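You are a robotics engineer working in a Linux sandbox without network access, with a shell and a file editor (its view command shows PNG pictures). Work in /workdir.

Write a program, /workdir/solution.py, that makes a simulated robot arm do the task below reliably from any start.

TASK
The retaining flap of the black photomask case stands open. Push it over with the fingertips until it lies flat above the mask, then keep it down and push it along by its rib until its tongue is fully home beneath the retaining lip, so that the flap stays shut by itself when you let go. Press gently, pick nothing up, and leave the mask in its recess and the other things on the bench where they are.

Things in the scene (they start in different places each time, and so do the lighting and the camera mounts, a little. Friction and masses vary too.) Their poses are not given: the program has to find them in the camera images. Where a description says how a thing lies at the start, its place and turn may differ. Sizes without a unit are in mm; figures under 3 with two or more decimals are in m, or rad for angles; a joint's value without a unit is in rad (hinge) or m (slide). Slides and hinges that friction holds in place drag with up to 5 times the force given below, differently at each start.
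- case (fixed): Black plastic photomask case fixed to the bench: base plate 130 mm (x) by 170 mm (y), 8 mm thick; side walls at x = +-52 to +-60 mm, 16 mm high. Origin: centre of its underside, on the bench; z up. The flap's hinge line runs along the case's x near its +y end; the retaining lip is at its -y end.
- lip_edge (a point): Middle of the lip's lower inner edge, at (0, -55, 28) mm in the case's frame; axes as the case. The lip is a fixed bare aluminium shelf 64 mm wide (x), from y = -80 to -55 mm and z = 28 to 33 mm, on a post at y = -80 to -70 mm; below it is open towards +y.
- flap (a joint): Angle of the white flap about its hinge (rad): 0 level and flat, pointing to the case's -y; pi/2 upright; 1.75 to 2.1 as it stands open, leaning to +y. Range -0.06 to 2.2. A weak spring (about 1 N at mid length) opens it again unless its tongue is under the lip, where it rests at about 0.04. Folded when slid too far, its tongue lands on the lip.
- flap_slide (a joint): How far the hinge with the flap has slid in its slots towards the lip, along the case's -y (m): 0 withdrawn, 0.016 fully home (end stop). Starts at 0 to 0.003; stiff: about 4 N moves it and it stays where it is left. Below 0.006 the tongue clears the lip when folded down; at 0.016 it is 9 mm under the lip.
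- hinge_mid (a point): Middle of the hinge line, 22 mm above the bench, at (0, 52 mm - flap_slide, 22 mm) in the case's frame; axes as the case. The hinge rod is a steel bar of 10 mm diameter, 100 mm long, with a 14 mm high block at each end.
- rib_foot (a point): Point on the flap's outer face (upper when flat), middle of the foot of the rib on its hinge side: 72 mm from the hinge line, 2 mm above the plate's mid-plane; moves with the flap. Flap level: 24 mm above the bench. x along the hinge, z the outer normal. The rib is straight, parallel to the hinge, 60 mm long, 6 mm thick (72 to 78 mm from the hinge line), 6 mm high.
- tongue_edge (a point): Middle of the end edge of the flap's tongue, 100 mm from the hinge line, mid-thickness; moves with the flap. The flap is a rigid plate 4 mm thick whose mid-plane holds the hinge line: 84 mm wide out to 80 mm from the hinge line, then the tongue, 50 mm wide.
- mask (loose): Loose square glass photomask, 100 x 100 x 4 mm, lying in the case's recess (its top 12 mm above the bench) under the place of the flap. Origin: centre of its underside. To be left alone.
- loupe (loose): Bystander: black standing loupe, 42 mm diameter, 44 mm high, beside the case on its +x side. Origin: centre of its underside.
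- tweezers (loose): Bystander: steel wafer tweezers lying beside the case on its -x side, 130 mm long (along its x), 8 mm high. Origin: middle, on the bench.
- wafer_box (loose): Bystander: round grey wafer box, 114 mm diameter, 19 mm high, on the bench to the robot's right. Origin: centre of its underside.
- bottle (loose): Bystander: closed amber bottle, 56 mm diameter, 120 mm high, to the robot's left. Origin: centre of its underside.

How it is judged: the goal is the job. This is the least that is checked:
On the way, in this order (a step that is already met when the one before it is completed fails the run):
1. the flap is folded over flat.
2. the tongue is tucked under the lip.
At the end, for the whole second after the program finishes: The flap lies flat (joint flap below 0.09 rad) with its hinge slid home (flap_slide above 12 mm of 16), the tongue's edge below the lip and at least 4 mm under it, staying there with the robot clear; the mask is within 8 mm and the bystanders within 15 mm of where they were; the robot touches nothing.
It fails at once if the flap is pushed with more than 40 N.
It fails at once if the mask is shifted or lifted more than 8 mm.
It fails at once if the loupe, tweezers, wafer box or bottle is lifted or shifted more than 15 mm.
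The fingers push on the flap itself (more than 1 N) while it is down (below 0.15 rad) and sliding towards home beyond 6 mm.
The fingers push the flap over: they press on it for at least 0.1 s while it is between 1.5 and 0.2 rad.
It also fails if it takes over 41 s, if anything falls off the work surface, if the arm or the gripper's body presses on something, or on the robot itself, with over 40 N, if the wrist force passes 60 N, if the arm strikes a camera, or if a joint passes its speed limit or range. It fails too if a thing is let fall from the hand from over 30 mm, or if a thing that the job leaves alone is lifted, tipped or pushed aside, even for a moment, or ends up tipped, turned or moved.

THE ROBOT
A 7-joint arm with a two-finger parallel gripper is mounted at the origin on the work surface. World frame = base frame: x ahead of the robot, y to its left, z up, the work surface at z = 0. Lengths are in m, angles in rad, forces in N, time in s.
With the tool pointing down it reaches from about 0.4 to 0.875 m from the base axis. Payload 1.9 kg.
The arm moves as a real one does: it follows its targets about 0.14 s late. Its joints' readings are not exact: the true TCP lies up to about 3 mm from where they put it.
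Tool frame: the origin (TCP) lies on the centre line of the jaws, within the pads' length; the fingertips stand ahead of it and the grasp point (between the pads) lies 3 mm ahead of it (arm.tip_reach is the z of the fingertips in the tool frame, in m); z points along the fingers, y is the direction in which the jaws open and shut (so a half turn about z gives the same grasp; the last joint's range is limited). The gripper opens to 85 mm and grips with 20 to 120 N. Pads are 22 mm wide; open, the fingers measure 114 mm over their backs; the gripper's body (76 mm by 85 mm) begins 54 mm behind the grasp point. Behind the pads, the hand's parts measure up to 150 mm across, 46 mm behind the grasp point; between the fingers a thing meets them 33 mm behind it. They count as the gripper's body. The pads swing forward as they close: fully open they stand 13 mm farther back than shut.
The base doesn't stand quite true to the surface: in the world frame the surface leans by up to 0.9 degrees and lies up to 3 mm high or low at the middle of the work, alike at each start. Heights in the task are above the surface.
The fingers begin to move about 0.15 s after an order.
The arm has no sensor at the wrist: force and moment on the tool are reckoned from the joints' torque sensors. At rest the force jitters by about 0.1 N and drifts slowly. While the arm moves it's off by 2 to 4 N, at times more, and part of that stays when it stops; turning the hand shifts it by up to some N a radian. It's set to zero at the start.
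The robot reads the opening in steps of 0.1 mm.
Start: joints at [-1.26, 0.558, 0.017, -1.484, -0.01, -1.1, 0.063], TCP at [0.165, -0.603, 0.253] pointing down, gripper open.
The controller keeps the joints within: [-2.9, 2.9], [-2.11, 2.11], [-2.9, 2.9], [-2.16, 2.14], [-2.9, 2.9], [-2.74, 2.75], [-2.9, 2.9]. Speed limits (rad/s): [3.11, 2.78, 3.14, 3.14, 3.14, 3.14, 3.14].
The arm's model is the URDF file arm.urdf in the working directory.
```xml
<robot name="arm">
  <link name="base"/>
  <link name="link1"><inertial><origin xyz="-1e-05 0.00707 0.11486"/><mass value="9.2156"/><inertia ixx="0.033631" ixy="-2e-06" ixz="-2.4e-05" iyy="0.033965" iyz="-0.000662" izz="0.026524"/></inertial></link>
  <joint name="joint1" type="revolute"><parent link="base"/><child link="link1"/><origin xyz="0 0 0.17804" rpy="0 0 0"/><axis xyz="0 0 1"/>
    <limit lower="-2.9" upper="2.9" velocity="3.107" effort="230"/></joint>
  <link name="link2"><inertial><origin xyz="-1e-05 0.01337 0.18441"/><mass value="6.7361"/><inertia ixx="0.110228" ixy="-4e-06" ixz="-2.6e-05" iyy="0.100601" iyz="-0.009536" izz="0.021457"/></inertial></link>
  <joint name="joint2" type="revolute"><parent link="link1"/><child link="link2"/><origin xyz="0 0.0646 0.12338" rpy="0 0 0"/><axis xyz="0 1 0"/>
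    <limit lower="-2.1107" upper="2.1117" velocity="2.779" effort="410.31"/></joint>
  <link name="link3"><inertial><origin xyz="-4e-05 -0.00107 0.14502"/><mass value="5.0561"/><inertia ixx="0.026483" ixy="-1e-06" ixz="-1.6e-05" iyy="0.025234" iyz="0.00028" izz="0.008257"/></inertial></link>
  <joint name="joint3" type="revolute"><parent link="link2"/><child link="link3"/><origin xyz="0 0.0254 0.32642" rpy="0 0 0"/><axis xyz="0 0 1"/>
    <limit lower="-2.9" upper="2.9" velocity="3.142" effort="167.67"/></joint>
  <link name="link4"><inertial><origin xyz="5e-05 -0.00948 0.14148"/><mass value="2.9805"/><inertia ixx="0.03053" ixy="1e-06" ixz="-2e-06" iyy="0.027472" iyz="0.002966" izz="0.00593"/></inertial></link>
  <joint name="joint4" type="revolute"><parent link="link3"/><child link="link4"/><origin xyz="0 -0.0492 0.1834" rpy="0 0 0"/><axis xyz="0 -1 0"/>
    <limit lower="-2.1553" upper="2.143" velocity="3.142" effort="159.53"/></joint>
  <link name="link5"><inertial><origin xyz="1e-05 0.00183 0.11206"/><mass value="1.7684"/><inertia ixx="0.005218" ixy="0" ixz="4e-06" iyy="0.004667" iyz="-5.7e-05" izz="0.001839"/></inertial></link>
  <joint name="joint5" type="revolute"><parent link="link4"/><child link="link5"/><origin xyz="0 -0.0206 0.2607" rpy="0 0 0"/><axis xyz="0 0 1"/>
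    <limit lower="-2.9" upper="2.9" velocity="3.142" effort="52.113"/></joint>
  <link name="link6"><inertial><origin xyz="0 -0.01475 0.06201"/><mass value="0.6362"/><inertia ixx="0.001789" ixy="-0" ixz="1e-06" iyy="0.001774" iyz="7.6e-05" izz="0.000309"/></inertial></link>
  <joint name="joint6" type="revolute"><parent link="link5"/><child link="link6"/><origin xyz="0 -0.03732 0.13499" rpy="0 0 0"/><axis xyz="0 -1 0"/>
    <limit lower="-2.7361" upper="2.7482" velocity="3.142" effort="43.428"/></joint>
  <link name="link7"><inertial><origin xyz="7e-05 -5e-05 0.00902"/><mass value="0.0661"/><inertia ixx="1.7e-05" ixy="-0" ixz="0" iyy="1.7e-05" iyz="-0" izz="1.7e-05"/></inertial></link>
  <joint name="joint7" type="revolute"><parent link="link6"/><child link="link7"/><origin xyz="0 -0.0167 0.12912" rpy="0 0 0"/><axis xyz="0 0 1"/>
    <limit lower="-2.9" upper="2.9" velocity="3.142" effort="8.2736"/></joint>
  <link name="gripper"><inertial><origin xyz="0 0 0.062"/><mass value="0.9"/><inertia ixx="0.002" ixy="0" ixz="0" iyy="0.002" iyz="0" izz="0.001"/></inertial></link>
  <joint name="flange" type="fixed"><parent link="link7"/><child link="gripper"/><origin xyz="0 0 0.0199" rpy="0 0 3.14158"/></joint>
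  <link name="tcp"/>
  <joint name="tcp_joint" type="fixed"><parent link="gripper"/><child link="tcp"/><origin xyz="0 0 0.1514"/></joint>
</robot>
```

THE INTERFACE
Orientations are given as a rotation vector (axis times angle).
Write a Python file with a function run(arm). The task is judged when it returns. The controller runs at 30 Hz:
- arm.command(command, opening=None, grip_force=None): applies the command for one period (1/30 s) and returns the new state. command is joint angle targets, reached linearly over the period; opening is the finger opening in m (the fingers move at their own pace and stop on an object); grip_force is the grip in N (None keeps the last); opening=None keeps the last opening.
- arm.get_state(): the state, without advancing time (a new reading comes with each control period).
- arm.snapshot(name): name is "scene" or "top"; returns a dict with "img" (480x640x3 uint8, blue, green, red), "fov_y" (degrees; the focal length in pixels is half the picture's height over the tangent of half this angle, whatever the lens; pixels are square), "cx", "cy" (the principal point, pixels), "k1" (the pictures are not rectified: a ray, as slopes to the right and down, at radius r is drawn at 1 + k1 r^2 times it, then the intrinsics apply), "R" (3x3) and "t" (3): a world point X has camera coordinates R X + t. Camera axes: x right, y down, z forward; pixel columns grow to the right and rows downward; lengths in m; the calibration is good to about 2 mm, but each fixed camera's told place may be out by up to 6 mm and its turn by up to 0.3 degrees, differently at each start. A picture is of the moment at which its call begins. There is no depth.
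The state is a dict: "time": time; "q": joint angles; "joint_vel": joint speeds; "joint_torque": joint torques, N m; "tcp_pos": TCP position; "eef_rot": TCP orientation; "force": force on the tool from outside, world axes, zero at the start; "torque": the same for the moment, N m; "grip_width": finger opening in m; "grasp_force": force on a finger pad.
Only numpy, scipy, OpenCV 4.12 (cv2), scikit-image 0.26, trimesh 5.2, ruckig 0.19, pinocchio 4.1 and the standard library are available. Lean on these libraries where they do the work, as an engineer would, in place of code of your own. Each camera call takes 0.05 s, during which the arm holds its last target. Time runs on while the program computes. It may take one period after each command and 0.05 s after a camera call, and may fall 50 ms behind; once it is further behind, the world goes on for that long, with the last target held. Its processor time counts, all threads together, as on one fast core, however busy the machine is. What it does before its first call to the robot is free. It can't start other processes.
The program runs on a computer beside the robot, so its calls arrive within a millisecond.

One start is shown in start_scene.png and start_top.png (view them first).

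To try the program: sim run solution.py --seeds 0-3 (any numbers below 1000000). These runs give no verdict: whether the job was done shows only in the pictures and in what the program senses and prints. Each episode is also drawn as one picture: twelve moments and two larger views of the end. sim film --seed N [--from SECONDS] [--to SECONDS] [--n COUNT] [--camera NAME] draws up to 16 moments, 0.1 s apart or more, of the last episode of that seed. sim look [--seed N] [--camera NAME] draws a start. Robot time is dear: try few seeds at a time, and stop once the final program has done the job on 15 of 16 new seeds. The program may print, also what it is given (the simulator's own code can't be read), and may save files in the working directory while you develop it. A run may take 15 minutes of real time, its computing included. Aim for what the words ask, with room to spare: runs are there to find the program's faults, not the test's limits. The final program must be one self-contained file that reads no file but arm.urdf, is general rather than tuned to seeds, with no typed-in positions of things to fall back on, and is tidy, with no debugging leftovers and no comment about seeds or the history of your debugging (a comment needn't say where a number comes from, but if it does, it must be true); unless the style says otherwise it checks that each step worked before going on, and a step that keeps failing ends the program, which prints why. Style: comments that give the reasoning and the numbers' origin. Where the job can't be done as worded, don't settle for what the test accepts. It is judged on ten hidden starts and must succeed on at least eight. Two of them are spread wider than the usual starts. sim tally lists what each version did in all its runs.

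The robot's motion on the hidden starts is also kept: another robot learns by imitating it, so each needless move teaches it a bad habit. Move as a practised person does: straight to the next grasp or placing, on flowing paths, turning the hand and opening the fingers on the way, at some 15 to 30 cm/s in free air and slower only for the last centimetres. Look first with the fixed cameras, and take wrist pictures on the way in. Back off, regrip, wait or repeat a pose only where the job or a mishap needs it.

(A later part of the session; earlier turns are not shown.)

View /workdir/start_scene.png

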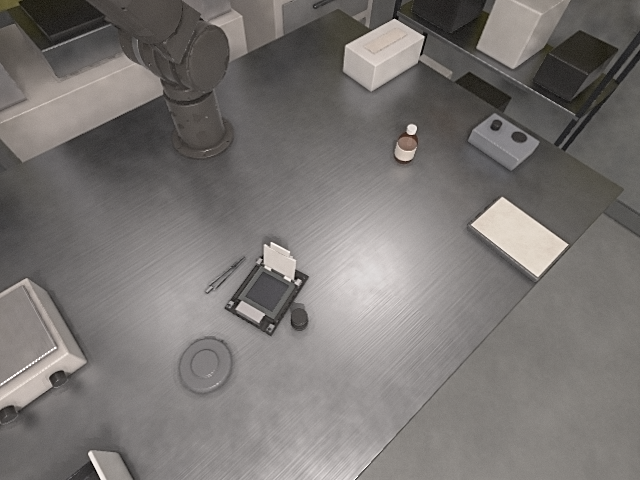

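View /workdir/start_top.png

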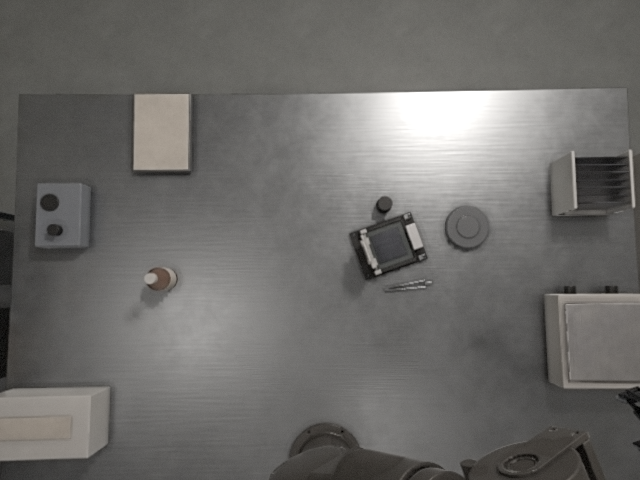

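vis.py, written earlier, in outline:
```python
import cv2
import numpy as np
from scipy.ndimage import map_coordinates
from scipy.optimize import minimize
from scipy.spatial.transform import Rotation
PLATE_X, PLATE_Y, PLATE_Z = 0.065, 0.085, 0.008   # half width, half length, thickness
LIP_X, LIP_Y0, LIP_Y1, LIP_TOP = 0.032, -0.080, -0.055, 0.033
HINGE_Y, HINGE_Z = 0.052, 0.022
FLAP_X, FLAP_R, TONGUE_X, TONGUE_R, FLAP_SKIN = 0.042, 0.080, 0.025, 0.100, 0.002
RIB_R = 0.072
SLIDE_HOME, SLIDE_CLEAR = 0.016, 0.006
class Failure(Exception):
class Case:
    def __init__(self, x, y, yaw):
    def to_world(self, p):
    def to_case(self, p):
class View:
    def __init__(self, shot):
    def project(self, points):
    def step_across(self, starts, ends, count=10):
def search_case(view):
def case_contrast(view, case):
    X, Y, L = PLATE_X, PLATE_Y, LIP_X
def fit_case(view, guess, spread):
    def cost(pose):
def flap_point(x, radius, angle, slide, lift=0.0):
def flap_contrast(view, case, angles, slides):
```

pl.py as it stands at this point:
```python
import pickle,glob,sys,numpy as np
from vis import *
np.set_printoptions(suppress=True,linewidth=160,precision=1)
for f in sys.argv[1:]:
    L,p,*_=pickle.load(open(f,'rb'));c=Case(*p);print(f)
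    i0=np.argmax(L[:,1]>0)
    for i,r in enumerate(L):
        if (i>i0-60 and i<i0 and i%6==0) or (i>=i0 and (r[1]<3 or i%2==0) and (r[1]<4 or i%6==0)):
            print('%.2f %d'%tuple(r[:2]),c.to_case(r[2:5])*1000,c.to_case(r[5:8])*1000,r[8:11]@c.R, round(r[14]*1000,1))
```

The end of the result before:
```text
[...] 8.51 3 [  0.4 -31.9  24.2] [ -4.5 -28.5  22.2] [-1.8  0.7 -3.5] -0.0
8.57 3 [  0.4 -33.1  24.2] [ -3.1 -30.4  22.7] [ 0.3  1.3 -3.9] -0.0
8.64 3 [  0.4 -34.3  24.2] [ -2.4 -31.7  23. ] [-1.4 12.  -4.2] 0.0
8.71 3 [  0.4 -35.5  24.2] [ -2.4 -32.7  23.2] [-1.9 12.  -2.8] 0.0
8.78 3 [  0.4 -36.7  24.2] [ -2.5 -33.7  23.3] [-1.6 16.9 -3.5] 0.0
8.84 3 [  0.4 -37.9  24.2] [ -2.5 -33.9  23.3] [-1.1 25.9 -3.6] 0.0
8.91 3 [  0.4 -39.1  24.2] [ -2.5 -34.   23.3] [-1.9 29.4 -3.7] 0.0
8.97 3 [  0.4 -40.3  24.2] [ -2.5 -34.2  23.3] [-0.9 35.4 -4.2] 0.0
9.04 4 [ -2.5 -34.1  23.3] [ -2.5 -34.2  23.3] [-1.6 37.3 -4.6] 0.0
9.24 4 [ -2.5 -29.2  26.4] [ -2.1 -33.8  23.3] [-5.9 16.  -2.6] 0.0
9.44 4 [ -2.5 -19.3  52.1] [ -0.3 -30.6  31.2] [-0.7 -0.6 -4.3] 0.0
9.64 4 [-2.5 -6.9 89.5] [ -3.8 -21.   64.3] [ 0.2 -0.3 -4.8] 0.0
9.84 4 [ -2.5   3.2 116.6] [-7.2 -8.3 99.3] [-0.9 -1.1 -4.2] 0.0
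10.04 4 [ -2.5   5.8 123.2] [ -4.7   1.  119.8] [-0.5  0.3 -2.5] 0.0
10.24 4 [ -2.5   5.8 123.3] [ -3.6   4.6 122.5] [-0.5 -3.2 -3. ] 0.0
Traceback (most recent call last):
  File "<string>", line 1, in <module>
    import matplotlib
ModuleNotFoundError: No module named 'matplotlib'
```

```bash
cd /workdir; sed '/^def run/,$d' tmp.py > idn.py; cat >> idn.py <<'E'
def run(arm):
    import pickle
    r=Robot(arm);L=[]
    p,R=r.pose(r.q)
    def go(p,tag):
        r.go(p,R);s=r.state;L.append(np.r_[s['time'],tag,r.q,s['q'],p,r.pose(s['q'])[0],s['force'],s['joint_torque']])
    for k,(v,up) in enumerate(((.014,.003),(.014,.008),(.006,.015))):
        for i in range(45): p=p-[0,0,v*DT];go(p,2*k)
        p=p+[0,0,up]
        for i in range(50): go(p,2*k+1)
    pickle.dump(np.array(L),open('idn.pkl','wb'))
E
sim run idn.py --seeds 0; python3 - <<'E'
import pickle,numpy as np
np.set_printoptions(suppress=True,linewidth=200,precision=2)
L=pickle.load(open('/workdir/idn.pkl','rb'))
for i,r in enumerate(L):
    if i%3==0 or (r[1]%2 and (i%95)<60):print('%.2f %d'%tuple(r[:2]),((r[2:9]-L[0,2:9])*1e3)[[1,3,5]],((r[9:16]-L[0,2:9])*1e3)[[1,3,5]],((r[[18,21]]-L[0,18])*1e3),r[22:25])
E
```

```text
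seed 0: ran (10.8 s)
  peaks (forces smoothed over 0.04 s; joint_speed as a share of its limit): {'wrist_N': 0.89, 'joint_speed': 0.07}
seed 0 drawn, picture: /workdir/pics/film_16_0.png
1 run
0.03 0 [0. 0. 0.] [-0.62  0.58 -0.99] [0.   0.59] [ 0.18 -0.12 -0.02]
0.13 0 [ 1.3 -1.7  3. ] [-0.95  0.58 -0.99] [-1.4  0.8] [ 0.16 -0.39 -0.1 ]
0.23 0 [ 2.6  -3.39  5.99] [-0.97  0.57 -0.6 ] [-2.8   0.81] [-0.82 -0.36 -0.32]
0.33 0 [ 3.91 -5.07  8.99] [-0.96  0.57  3.56] [-4.2   0.86] [-1.44 -2.22  0.16]
0.43 0 [ 5.22 -6.75 11.97] [-0.96 -0.69  7.15] [-5.6   0.44] [-0.99 -1.38 -0.08]
0.53 0 [ 6.54 -8.41 14.96] [ 0.43 -4.28 10.37] [-7.   -1.71] [-0.71 -0.69 -0.35]
0.63 0 [  7.87 -10.06  17.95] [ 3.54 -6.84 13.65] [-8.4  -4.58] [ 0.11 -0.73 -0.04]
0.73 0 [  9.21 -11.71  20.93] [ 6.4  -8.96 16.79] [-9.8  -7.13] [ 0.43  1.   -0.72]
0.83 0 [ 10.55 -13.34  23.9 ] [  8.42 -10.85  19.87] [-11.2   -9.06] [-0.46  1.48  1.65]
0.93 0 [ 11.9  -14.97  26.88] [  9.94 -12.62  22.92] [-12.6  -10.63] [0.16 0.27 0.68]
1.03 0 [ 13.26 -16.58  29.85] [ 11.34 -14.33  25.93] [-14.  -12.1] [1.01 0.84 1.11]
1.13 0 [ 14.62 -18.19  32.82] [ 12.75 -16.    28.93] [-15.4  -13.56] [0.52 0.73 0.14]
1.23 0 [ 15.99 -19.78  35.79] [ 14.17 -17.65  31.91] [-16.8  -14.95] [ 1.39 -0.02  0.25]
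1.33 0 [ 17.36 -21.37  38.75] [ 15.56 -19.28  34.89] [-18.2  -16.32] [0.04 0.09 1.98]
1.43 0 [ 18.75 -22.95  41.71] [ 16.95 -20.88  37.87] [-19.6  -17.73] [0.04 1.25 0.98]
1.53 1 [ 16.69 -20.64  37.35] [ 18.34 -22.46  40.83] [-17.53 -19.14] [-0.61  0.74  1.28]
1.57 1 [ 16.69 -20.64  37.35] [ 18.76 -22.86  41.39] [-17.53 -19.54] [-0.93  0.79  0.46]
1.60 1 [ 16.69 -20.64  37.35] [ 18.83 -22.88  41.39] [-17.53 -19.59] [-0.49  1.2   0.61]
1.63 1 [ 16.69 -20.64  37.35] [ 18.81 -22.87  41.39] [-17.53 -19.57] [-0.17  0.84  0.87]
1.67 1 [ 16.69 -20.64  37.35] [ 18.82 -22.87  41.39] [-17.53 -19.58] [0.04 1.36 0.34]
1.70 1 [ 16.69 -20.64  37.35] [ 18.81 -22.88  41.38] [-17.53 -19.58] [-0.24  1.09  0.48]
1.73 1 [ 16.69 -20.64  37.35] [ 18.83 -22.87  41.39] [-17.53 -19.58] [-0.09  1.14  0.28]
1.77 1 [ 16.69 -20.64  37.35] [ 18.82 -22.88  41.39] [-17.53 -19.58] [0.09 1.2  0.17]
1.80 1 [ 16.69 -20.64  37.35] [ 18.82 -22.87  41.39] [-17.53 -19.58] [0.12 1.11 0.23]
1.83 1 [ 16.69 -20.64  37.35] [ 18.82 -22.87  41.39] [-17.53 -19.58] [0.15 1.11 0.21]
1.87 1 [ 16.69 -20.64  37.35] [ 18.82 -22.87  41.35] [-17.53 -19.58] [0.22 0.87 0.04]
1.90 1 [ 16.69 -20.64  37.35] [ 18.81 -22.88  40.51] [-17.53 -19.59] [ 0.53  0.75 -0.02]
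1.93 1 [ 16.69 -20.64  37.35] [ 18.81 -22.87  39.77] [-17.53 -19.59] [ 0.77  1.   -0.18]
1.97 1 [ 16.69 -20.64  37.35] [ 18.82 -22.87  39.41] [-17.53 -19.6 ] [ 0.96  1.39 -0.35]
2.00 1 [ 16.69 -20.64  37.35] [ 18.82 -22.88  39.17] [-17.53 -19.61] [ 0.83  1.45 -0.81]
2.03 1 [ 16.69 -20.64  37.35] [ 18.82 -22.87  38.92] [-17.53 -19.6 ] [ 0.74  1.66 -0.83]
2.13 1 [ 16.69 -20.64  37.35] [ 18.82 -22.87  38.35] [-17.53 -19.61] [ 0.51  1.55 -1.61]
2.23 1 [ 16.69 -20.64  37.35] [ 18.82 -22.87  37.99] [-17.53 -19.61] [ 0.14  1.73 -1.64]
2.33 1 [ 16.69 -20.64  37.35] [ 18.82 -22.87  37.76] [-17.53 -19.61] [ 0.09  1.76 -1.56]
2.43 1 [ 16.69 -20.64  37.35] [ 18.63 -22.87  37.61] [-17.53 -19.5 ] [-0.14  1.63 -1.5 ]
2.53 1 [ 16.69 -20.64  37.35] [ 17.59 -22.88  37.53] [-17.53 -18.87] [-0.37  0.96 -1.54]
2.63 1 [ 16.69 -20.64  37.35] [ 16.88 -22.87  37.46] [-17.53 -18.47] [ 0.81  0.91 -1.74]
2.73 1 [ 16.69 -20.64  37.35] [ 16.7  -22.88  37.42] [-17.53 -18.36] [ 0.49  0.81 -2.01]
2.83 1 [ 16.69 -20.64  37.35] [ 16.7  -22.87  37.39] [-17.53 -18.36] [ 0.52  0.82 -1.92]
2.93 1 [ 16.69 -20.64  37.35] [ 16.7  -22.88  37.37] [-17.53 -18.36] [ 0.63  0.8  -1.97]
3.03 1 [ 16.69 -20.64  37.35] [ 16.72 -21.16  37.3 ] [-17.53 -17.76] [ 0.79  1.32 -2.92]
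3.13 1 [ 16.69 -20.64  37.35] [ 16.7  -20.63  37.3 ] [-17.53 -17.56] [ 1.58  1.52 -3.1 ]
3.23 2 [ 17.63 -21.67  39.32] [ 16.7  -20.63  37.3 ] [-18.47 -17.56] [ 1.58  1.41 -3.09]
3.33 2 [ 19.01 -23.24  42.28] [ 16.7  -20.62  37.3 ] [-19.87 -17.56] [ 1.58  1.48 -2.94]
3.43 2 [ 20.4  -24.81  45.23] [ 16.7  -20.62  37.3 ] [-21.27 -17.56] [ 1.51  1.41 -2.99]
3.53 2 [ 21.8  -26.37  48.19] [ 16.7  -20.63  40.82] [-22.67 -17.52] [-0.03  2.81 -2.6 ]
3.63 2 [ 23.2  -27.91  51.14] [ 16.75 -20.62  45.04] [-24.07 -17.5 ] [-0.43  0.92 -2.87]
3.73 2 [ 24.61 -29.45  54.09] [ 18.7  -20.62  48.81] [-25.47 -18.7 ] [-0.62  1.93 -2.75]
3.83 2 [ 26.03 -30.98  57.03] [ 21.93 -24.13  52.28] [-26.87 -21.97] [-0.59 -0.31  0.14]
3.93 2 [ 27.45 -32.5   59.98] [ 24.76 -27.94  55.52] [-28.27 -25.08] [-2.19  1.    0.41]
4.03 2 [ 28.88 -34.    62.91] [ 26.76 -30.49  58.7 ] [-29.67 -27.21] [-1.78  1.87  0.9 ]
4.13 2 [ 30.32 -35.5   65.85] [ 28.29 -32.59  61.8 ] [-31.07 -28.84] [-0.41  0.64  0.73]
4.23 2 [ 31.76 -36.99  68.78] [ 29.74 -34.48  64.82] [-32.47 -30.34] [0.19 1.06 0.63]
4.33 2 [ 33.21 -38.47  71.72] [ 31.24 -36.21  67.82] [-33.87 -31.86] [-0.93  0.93 -0.88]
4.43 2 [ 34.67 -39.94  74.64] [ 32.74 -37.83  70.78] [-35.27 -33.35] [-1.01  1.15 -1.25]
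4.53 2 [ 36.13 -41.41  77.57] [ 34.22 -39.39  73.74] [-36.67 -34.8 ] [-0.86 -0.21  0.81]
4.63 2 [ 37.6  -42.86  80.49] [ 35.68 -40.9   76.68] [-38.07 -36.23] [-2.05  0.32  0.66]
4.70 3 [ 29.77 -34.93  64.73] [ 36.67 -41.88  78.62] [-30.53 -37.18] [-1.78  0.73  0.94]
4.73 3 [ 29.77 -34.93  64.73] [ 37.05 -42.14  78.93] [-30.53 -37.51] [-1.78  0.83  0.17]
4.77 3 [ 29.77 -34.93  64.73] [ 36.9  -42.07  78.94] [-30.53 -37.38] [-1.61  0.36  0.84]
4.80 3 [ 29.77 -34.93  64.73] [ 37.   -42.11  77.91] [-30.53 -37.47] [-1.83  0.4  -0.27]
4.83 3 [ 29.77 -34.93  64.73] [ 36.94 -42.09  74.8 ] [-30.53 -37.46] [-0.96  0.28  0.07]
4.87 3 [ 29.77 -34.93  64.73] [ 36.86 -42.12  72.01] [-30.53 -37.44] [-1.53 -0.8  -0.95]
4.90 3 [ 29.77 -34.93  64.73] [ 36.47 -42.11  70.25] [-30.53 -37.2 ] [-1.25 -0.02 -0.98]
4.93 3 [ 29.77 -34.93  64.73] [ 35.91 -42.1   69.12] [-30.53 -36.86] [-0.96  0.58 -1.65]
4.97 3 [ 29.77 -34.93  64.73] [ 35.19 -42.1   68.27] [-30.53 -36.41] [-1.74  0.08 -1.93]
5.00 3 [ 29.77 -34.93  64.73] [ 34.4  -42.1   67.62] [-30.53 -35.91] [-1.99 -0.11 -2.29]
5.03 3 [ 29.77 -34.93  64.73] [ 33.61 -42.1   67.1 ] [-30.53 -35.42] [-1.29 -0.06 -1.5 ]
5.07 3 [ 29.77 -34.93  64.73] [ 32.9  -41.88  66.65] [-30.53 -34.9 ] [-1.07  0.1  -1.94]
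5.10 3 [ 29.77 -34.93  64.73] [ 32.25 -40.92  66.31] [-30.53 -34.16] [-2.02  0.17 -1.44]
5.13 3 [ 29.77 -34.93  64.73] [ 31.73 -39.77  66.13] [-30.53 -33.43] [-1.62 -0.02 -1.76]
5.17 3 [ 29.77 -34.93  64.73] [ 31.27 -38.76  65.99] [-30.53 -32.79] [-2.54 -0.75 -0.57]
5.23 3 [ 29.77 -34.93  64.73] [ 30.65 -37.45  65.65] [-30.53 -31.94] [-2.15 -0.14 -0.37]
5.33 3 [ 29.77 -34.93  64.73] [ 30.22 -36.47  65.29] [-30.53 -31.33] [-2.    0.56 -1.95]
5.43 3 [ 29.77 -34.93  64.73] [ 30.05 -35.88  65.1 ] [-30.53 -31.02] [-1.75  0.03 -1.32]
5.53 3 [ 29.77 -34.93  64.73] [ 29.95 -35.5   64.96] [-30.53 -30.83] [-1.56 -0.   -1.6 ]
5.63 3 [ 29.77 -34.93  64.73] [ 29.88 -35.27  64.87] [-30.53 -30.7 ] [-1.88  0.37 -1.62]
5.73 3 [ 29.77 -34.93  64.73] [ 29.82 -35.14  64.82] [-30.53 -30.62] [-1.47 -0.07 -1.46]
5.83 3 [ 29.77 -34.93  64.73] [ 29.79 -35.06  64.79] [-30.53 -30.58] [-1.61  0.38 -1.8 ]
5.93 3 [ 29.77 -34.93  64.73] [ 29.78 -35.01  64.77] [-30.53 -30.55] [-1.44  0.24 -1.78]
6.03 3 [ 29.77 -34.93  64.73] [ 29.78 -34.98  64.76] [-30.53 -30.54] [-1.42  0.33 -1.74]
6.13 3 [ 29.77 -34.93  64.73] [ 29.78 -34.96  64.75] [-30.53 -30.53] [-1.5   0.35 -1.92]
6.23 3 [ 29.77 -34.93  64.73] [ 29.77 -34.95  64.74] [-30.53 -30.52] [-1.39  0.31 -1.88]
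6.33 3 [ 29.77 -34.93  64.73] [ 29.77 -34.95  64.74] [-30.53 -30.52] [-1.34  0.41 -1.94]
6.43 4 [ 30.39 -35.58  65.99] [ 29.77 -34.95  64.74] [-31.13 -30.52] [-1.36  0.39 -1.86]
6.53 4 [ 31.   -36.22  67.25] [ 29.77 -34.95  64.74] [-31.73 -30.52] [-1.34  0.38 -1.83]
6.63 4 [ 31.62 -36.85  68.51] [ 29.77 -34.94  64.74] [-32.33 -30.52] [-1.37  0.45 -1.84]
6.73 4 [ 32.24 -37.49  69.76] [ 29.77 -34.94  64.74] [-32.93 -30.52] [-1.3   0.46 -1.85]
6.83 4 [ 32.87 -38.12  71.02] [ 29.78 -34.95  65.85] [-33.53 -30.51] [-1.14  0.67 -2.59]
6.93 4 [ 33.49 -38.76  72.27] [ 29.77 -34.95  68.57] [-34.13 -30.48] [-1.3  2.  -1.2]
7.03 4 [ 34.11 -39.39  73.53] [ 29.78 -34.95  70.57] [-34.73 -30.46] [-1.68  1.12 -2.31]
7.13 4 [ 34.74 -40.02  74.78] [ 30.57 -34.94  72.29] [-35.33 -30.94] [-2.15  2.3  -0.55]
7.23 4 [ 35.36 -40.64  76.04] [ 32.63 -34.95  73.86] [-35.93 -32.24] [-0.67  2.69 -1.08]
7.33 4 [ 35.99 -41.27  77.29] [ 34.39 -36.44  75.38] [-36.53 -33.87] [-0.97  0.09 -1.2 ]
7.43 4 [ 36.62 -41.89  78.54] [ 35.54 -39.19  76.64] [-37.13 -35.54] [-0.02 -0.98 -0.87]
7.53 4 [ 37.25 -42.51  79.79] [ 36.3  -40.58  78.02] [-37.73 -36.49] [ 1.2   0.14 -0.26]
7.63 4 [ 37.88 -43.13  81.05] [ 36.95 -41.63  79.34] [-38.33 -37.26] [ 1.08  1.   -0.67]
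7.73 4 [ 38.51 -43.75  82.3 ] [ 37.61 -42.53  80.62] [-38.93 -37.98] [ 1.27  1.52 -1.09]
7.83 4 [ 39.14 -44.37  83.55] [ 38.28 -43.32  81.89] [-39.53 -38.66] [ 1.32  1.37 -0.31]
7.87 5 [ 23.67 -28.43  52.12] [ 38.5  -43.57  82.3 ] [-24.53 -38.89] [ 1.7   1.26 -0.04]
7.90 5 [ 23.67 -28.43  52.12] [ 38.59 -43.6   82.35] [-24.53 -38.95] [ 1.52  1.29 -0.1 ]
7.93 5 [ 23.67 -28.43  52.12] [ 38.37 -43.61  79.89] [-24.53 -38.85] [ 1.72  0.15 -1.67]
7.97 5 [ 23.67 -28.43  52.12] [ 37.26 -43.62  72.65] [-24.53 -38.21] [-0.86 -0.92 -0.47]
8.00 5 [ 23.67 -28.43  52.12] [ 35.44 -43.26  65.84] [-24.53 -36.98] [-1.11  0.56 -0.78]
8.03 5 [ 23.67 -28.43  52.12] [ 33.21 -41.67  61.55] [-24.53 -35.06] [ 0.02  1.13 -1.01]
8.07 5 [ 23.67 -28.43  52.12] [ 31.06 -39.42  59.09] [-24.53 -32.94] [-0.42  0.96 -1.31]
8.10 5 [ 23.67 -28.43  52.12] [ 29.15 -37.16  57.45] [-24.53 -30.97] [ 0.15  2.03 -1.53]
8.13 5 [ 23.67 -28.43  52.12] [ 27.66 -35.3   56.23] [-24.53 -29.38] [-0.7   1.17 -1.3 ]
8.17 5 [ 23.67 -28.43  52.12] [ 26.55 -33.9   55.31] [-24.53 -28.2 ] [-0.86  0.95 -1.59]
8.20 5 [ 23.67 -28.43  52.12] [ 25.81 -32.9   54.62] [-24.53 -27.39] [-0.81  0.64 -1.09]
8.23 5 [ 23.67 -28.43  52.12] [ 25.34 -32.18  54.12] [-24.53 -26.85] [-1.81  0.13 -0.69]
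8.27 5 [ 23.67 -28.43  52.12] [ 25.08 -31.62  53.74] [-24.53 -26.49] [-1.9   0.46 -1.  ]
8.30 5 [ 23.67 -28.43  52.12] [ 24.95 -31.16  53.46] [-24.53 -26.24] [-1.89  0.51 -0.5 ]
8.33 5 [ 23.67 -28.43  52.12] [ 24.86 -30.78  53.25] [-24.53 -26.06] [-1.89 -0.01  0.21]
8.43 5 [ 23.67 -28.43  52.12] [ 24.62 -29.88  52.81] [-24.53 -25.6 ] [-2.16  0.2  -0.3 ]
8.53 5 [ 23.67 -28.43  52.12] [ 24.26 -29.29  52.55] [-24.53 -25.16] [-1.15  0.86 -0.74]
8.63 5 [ 23.67 -28.43  52.12] [ 23.96 -28.94  52.4 ] [-24.53 -24.85] [-1.63  0.45 -1.1 ]
8.73 5 [ 23.67 -28.43  52.12] [ 23.8  -28.74  52.29] [-24.53 -24.68] [-1.42  0.68 -0.92]
8.83 5 [ 23.67 -28.43  52.12] [ 23.73 -28.62  52.23] [-24.53 -24.59] [-1.49  0.8  -1.  ]
8.93 5 [ 23.67 -28.43  52.12] [ 23.72 -28.56  52.2 ] [-24.53 -24.56] [-1.54  0.8  -0.99]
9.03 5 [ 23.67 -28.43  52.12] [ 23.69 -28.5   52.17] [-24.53 -24.53] [-1.7   0.49 -0.95]
9.13 5 [ 23.67 -28.43  52.12] [ 23.68 -28.47  52.15] [-24.53 -24.51] [-1.83  0.53 -1.01]
9.23 5 [ 23.67 -28.43  52.12] [ 23.68 -28.46  52.13] [-24.53 -24.5 ] [-1.82  0.49 -0.89]
9.33 5 [ 23.67 -28.43  52.12] [ 23.66 -28.45  52.14] [-24.53 -24.49] [-1.73  0.55 -0.8 ]
9.43 5 [ 23.67 -28.43  52.12] [ 23.66 -28.45  52.12] [-24.53 -24.53] [-2.73  0.18 -0.97]
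```

```bash
cd /workdir; cat > te.py <<'E'
from vis import *
import pickle,glob
rows=[]
for f in sorted(glob.glob('logs/*')):
    L,p,pt,ps,st,en=pickle.load(open(f,'rb'));r=[]
    for n,c in(('top',Case(*pt)),('scene',Case(*ps))):
        V=View(en[n]);u,v=V.project(c.to_world([0,0.0,0.03])).astype(int)
        im=cv2.resize(en[n]['img'][v-50:v+50,u-50:u+50],None,fx=5,fy=5,interpolation=cv2.INTER_CUBIC)
        pp=flap_point(np.array([.042,.042,.025,-.025,-.042,-.042]),np.array([0,.08,.08,.08,.08,0]),.04,.016,.002)
        for q in (V.project(c.to_world(pp))-[u-50,v-50]+.5)*5-.5: cv2.circle(im,tuple(q.astype(int)),2,(0,0,255),-1)
        r.append(im)
    rows.append(np.vstack(r))
cv2.imwrite('o.png',np.hstack(rows))
E
python3 te.py
```

View /workdir/o.png

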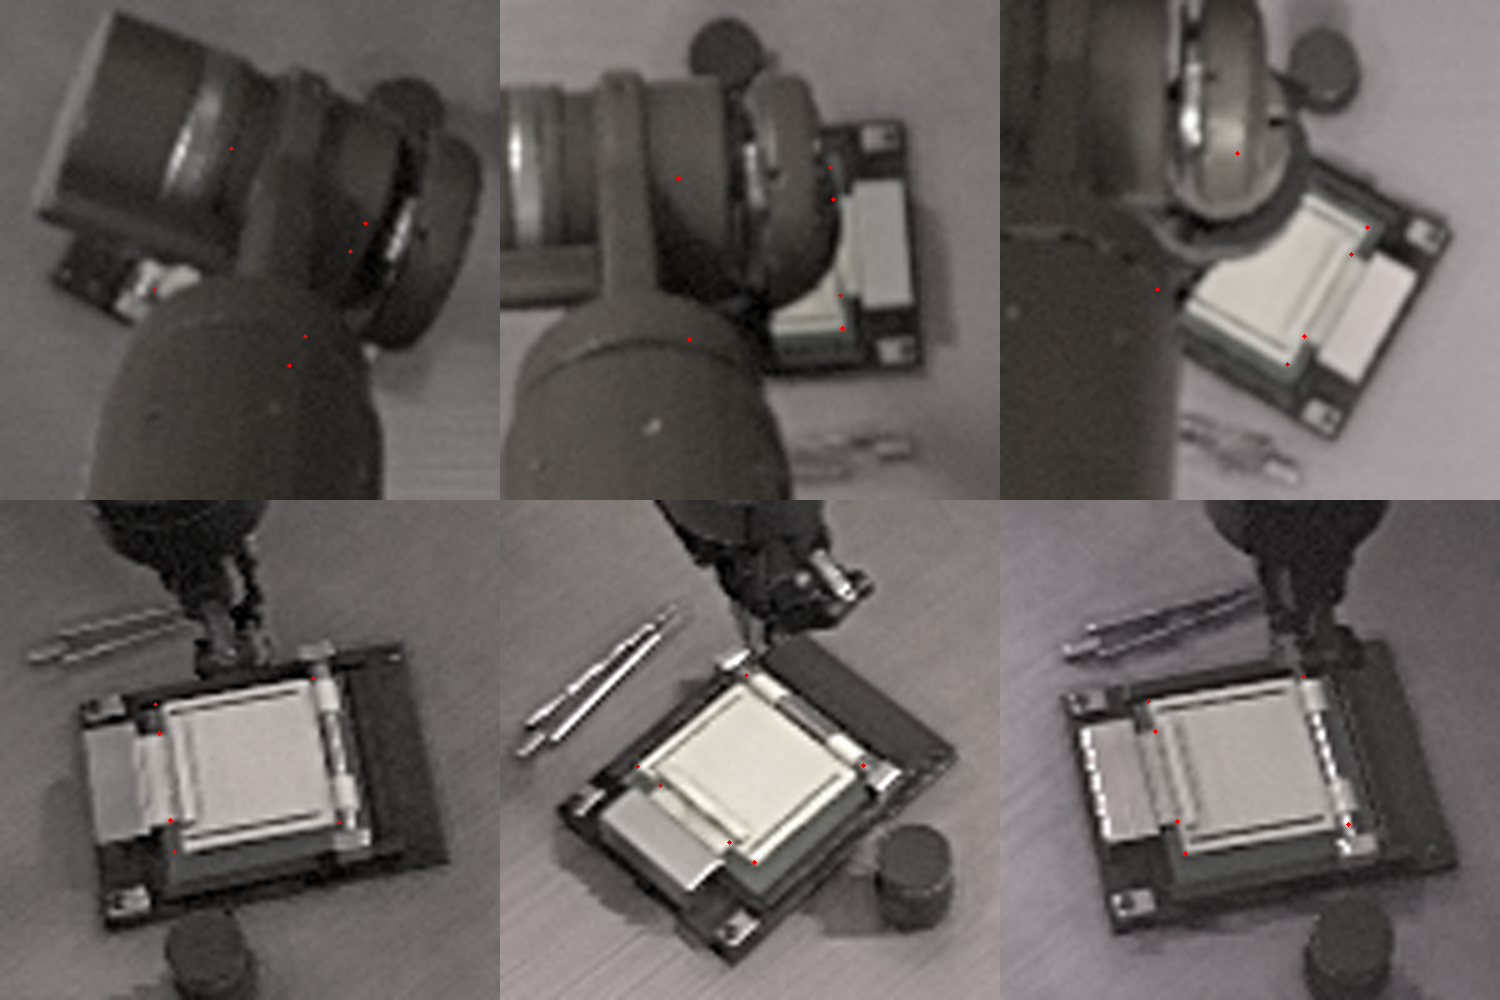

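```bash
cd /workdir; python3 pl.py logs/0.442* | tail -42; cat > ts.py <<'E'
from vis import *
import pickle,glob
np.set_printoptions(suppress=True,linewidth=200,precision=2)
for f in sorted(glob.glob('logs/*')):
    L,p,pt,ps,st,en=pickle.load(open(f,'rb'));c=Case(*ps)
    for V in View(en['scene']),View(st['scene']):
        sl=np.arange(0,.0241,.001)
        e=np.array([[(.040,.08),(.027,.08)],[(-.027,.08),(-.040,.08)]])
        w=c.to_world(flap_point(e[...,0],e[...,1],.04,sl[:,None,None]))
        s=V.step_across(w[...,0,:],w[...,1,:]).mean((1,2))
        e=np.array([[(.042,.012),(.042,.075)],[(-.042,.075),(-.042,.012)]])
        w=c.to_world(flap_point(e[...,0],e[...,1],.04,.016))
        print(f,s,s.argmax(),V.step_across(w[...,0,:],w[...,1,:]).mean(1))
E
python3 ts.py
```

```text
6.49 3 [ 0.1 -5.7 24.7] [ 0.2 -3.9 21.7] [-1.4  0.2 30.5] 0.0
6.56 3 [ 0.1 -6.9 24.7] [ 0.1 -4.  22. ] [-1.1  5.2 23.5] 0.0
6.62 3 [ 0.1 -8.1 24.7] [ 0.2 -4.8 22.1] [-2.8  5.9 20.1] 0.0
6.69 3 [ 0.1 -9.3 24.7] [ 0.2 -6.  22.1] [-3.1  5.8 19.3] 0.0
6.76 3 [  0.1 -10.5  24.7] [ 0.2 -7.1 22.1] [-1.5  6.7 19.8] 0.0
6.83 3 [  0.1 -11.7  24.7] [ 0.1 -8.  22. ] [ 0.5  6.9 21.1] 0.0
6.89 3 [  0.1 -12.9  24.7] [ 0.1 -9.  22.1] [ 0.4  7.5 20.2] 0.0
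6.96 3 [  0.1 -14.1  24.7] [  0.1 -10.2  22.1] [-0.6  7.2 19.6] 0.0
7.03 3 [  0.1 -15.3  24.7] [  0.  -11.4  22.1] [ 0.2  6.2 20.1] 0.0
7.09 3 [  0.1 -16.5  24.7] [  0.  -12.6  22.1] [ 0.1  5.4 19.5] 0.0
7.16 3 [  0.1 -17.7  24.7] [  0.  -13.7  22.1] [ 0.   6.7 19.8] 0.0
7.22 3 [  0.1 -18.9  24.7] [  0.  -14.9  22.1] [-0.9  6.  19.4] 0.0
7.29 3 [  0.1 -20.1  24.7] [ -0.  -16.   22.1] [-0.7  5.6 19.5] 0.0
7.36 3 [  0.1 -21.3  24.7] [ -0.  -17.2  22.1] [-0.6  7.5 18.7] 0.0
7.42 3 [  0.1 -22.5  24.7] [  0.  -17.7  22.1] [-0.8 18.1 18.7] 0.0
7.49 3 [  0.1 -23.7  24.7] [  0.  -17.8  22.1] [-1.4 19.5 19.4] 0.0
7.56 3 [  0.1 -24.9  24.7] [  0.  -18.3  22.1] [-1.1 18.2 18.5] -0.0
7.62 3 [  0.1 -26.1  24.7] [ -0.1 -19.5  22.1] [ 0.2 14.8 16.6] -0.0
7.69 3 [  0.1 -27.3  24.7] [ -0.2 -20.9  22. ] [ 1.3 13.1 13.7] -0.0
7.76 3 [  0.1 -28.5  24.7] [ -0.4 -22.4  21.9] [ 1.3 12.6 13.6] -0.0
7.83 3 [  0.1 -29.7  24.7] [ -0.6 -23.9  21.9] [ 1.  12.1 12.4] -0.0
7.89 3 [  0.1 -30.9  24.7] [ -0.7 -25.3  21.8] [ 1.9 11.  11.6] -0.0
7.96 3 [  0.1 -32.1  24.7] [ -0.9 -26.7  21.8] [ 1.4  9.2 11.9] -0.0
8.03 3 [  0.1 -33.3  24.7] [ -1.1 -28.2  21.7] [ 2.5  9.  10.8] -0.0
8.09 3 [  0.1 -34.5  24.7] [ -1.2 -29.6  21.7] [ 1.3  9.2 11. ] -0.0
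8.16 3 [  0.1 -35.7  24.7] [ -1.4 -31.   21.6] [0.9 7.6 9.7] -0.0
8.22 3 [  0.1 -36.9  24.7] [ -1.6 -32.4  21.6] [0.9 6.6 7.7] -0.0
8.29 3 [  0.1 -38.1  24.7] [ -1.7 -33.8  21.5] [0.5 6.4 7.1] -0.0
8.36 3 [  0.1 -39.3  24.7] [ -1.9 -34.9  21.4] [0.7 6.1 6.9] -0.0
8.43 3 [  0.1 -40.5  24.7] [ -1.9 -35.7  21.4] [2.1 6.9 7. ] -0.0
8.49 3 [  0.1 -41.7  24.7] [ -2.  -36.9  21.3] [2.7 5.6 6.1] -0.0
8.56 3 [  0.1 -42.9  24.7] [ -2.1 -38.2  21.3] [0.9 4.1 4.7] -0.0
8.62 3 [  0.1 -44.1  24.7] [ -2.3 -39.5  21.3] [1.  3.  4.9] -0.0
8.69 3 [  0.1 -45.3  24.7] [ -2.2 -39.9  21.2] [ 0.8 13.8  5.3] -0.0
8.76 3 [  0.1 -46.5  24.7] [ -2.2 -39.9  21.2] [ 0.6 16.9  5.3] -0.0
8.82 3 [  0.1 -47.7  24.7] [ -2.2 -40.1  21.1] [ 0.9 22.2  5.9] -0.0
9.03 4 [ -2.2 -39.2  21.2] [ -2.2 -39.7  20.6] [ 1.6 -2.9 12.5] 0.0
9.22 4 [ -2.2 -30.5  34.2] [ -2.6 -36.4  20.7] [  4.8 -11.2   9.4] -0.0
9.43 4 [ -2.2 -19.2  68.6] [-11.3 -27.1  38.5] [-0.  -2.9 -1.2] 0.0
9.62 4 [ -2.2  -7.  103.5] [ -9.5 -14.6  75.9] [-0.7 -1.2  0.7] 0.0
9.82 4 [ -2.2  -0.7 119.6] [ -8.3  -3.6 106. ] [-0.6 -1.8 -1.6] 0.0
10.03 4 [ -2.2  -0.1 121.1] [ -4.5  -0.4 118.3] [-0.4 -2.1 -0.6] 0.0
logs/0.442_-0.135.pkl [0.04 0.05 0.06 0.06 0.06 0.05 0.04 0.04 0.07 0.15 0.26 0.39 0.49 0.51 0.47 0.36 0.24 0.2  0.27 0.38 0.55 0.72 0.71 0.49 0.25] 21 [0.86 0.94]
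logs/0.442_-0.135.pkl [ 0.02  0.03  0.04  0.04  0.01 -0.07 -0.17 -0.27 -0.31 -0.33 -0.27 -0.18 -0.1  -0.06 -0.02  0.    0.02  0.08  0.17  0.26  0.33  0.38  0.36  0.23  0.09] 21 [-0.37  1.07]
logs/0.448_-0.023.pkl [ 0.01  0.01  0.02  0.03  0.04  0.04  0.06  0.09  0.12  0.13  0.14  0.18  0.24  0.32  0.41  0.49  0.52  0.48  0.37  0.22  0.07 -0.05 -0.14 -0.15 -0.09] 16 [0.73 0.93]
logs/0.448_-0.023.pkl [ 0.02  0.03  0.03  0.03  0.04  0.05  0.05  0.06  0.06  0.04 -0.   -0.06 -0.13 -0.19 -0.23 -0.23 -0.2  -0.15 -0.1  -0.07 -0.06 -0.09 -0.12 -0.12 -0.07] 7 [-0.35  0.46]
logs/0.595_0.027.pkl [ 0.07  0.07  0.06  0.04  0.01 -0.01 -0.03 -0.05 -0.05 -0.06 -0.06 -0.04  0.02  0.13  0.27  0.39  0.48  0.5   0.43  0.34  0.28  0.25  0.22  0.15  0.07] 17 [0.7  0.73]
logs/0.595_0.027.pkl [ 0.01  0.02  0.02  0.02  0.02  0.01 -0.02 -0.06 -0.11 -0.16 -0.18 -0.18 -0.16 -0.13 -0.09 -0.06 -0.03 -0.01  0.02  0.06  0.13  0.21  0.26  0.24  0.18] 22 [-0.25  0.54]
```

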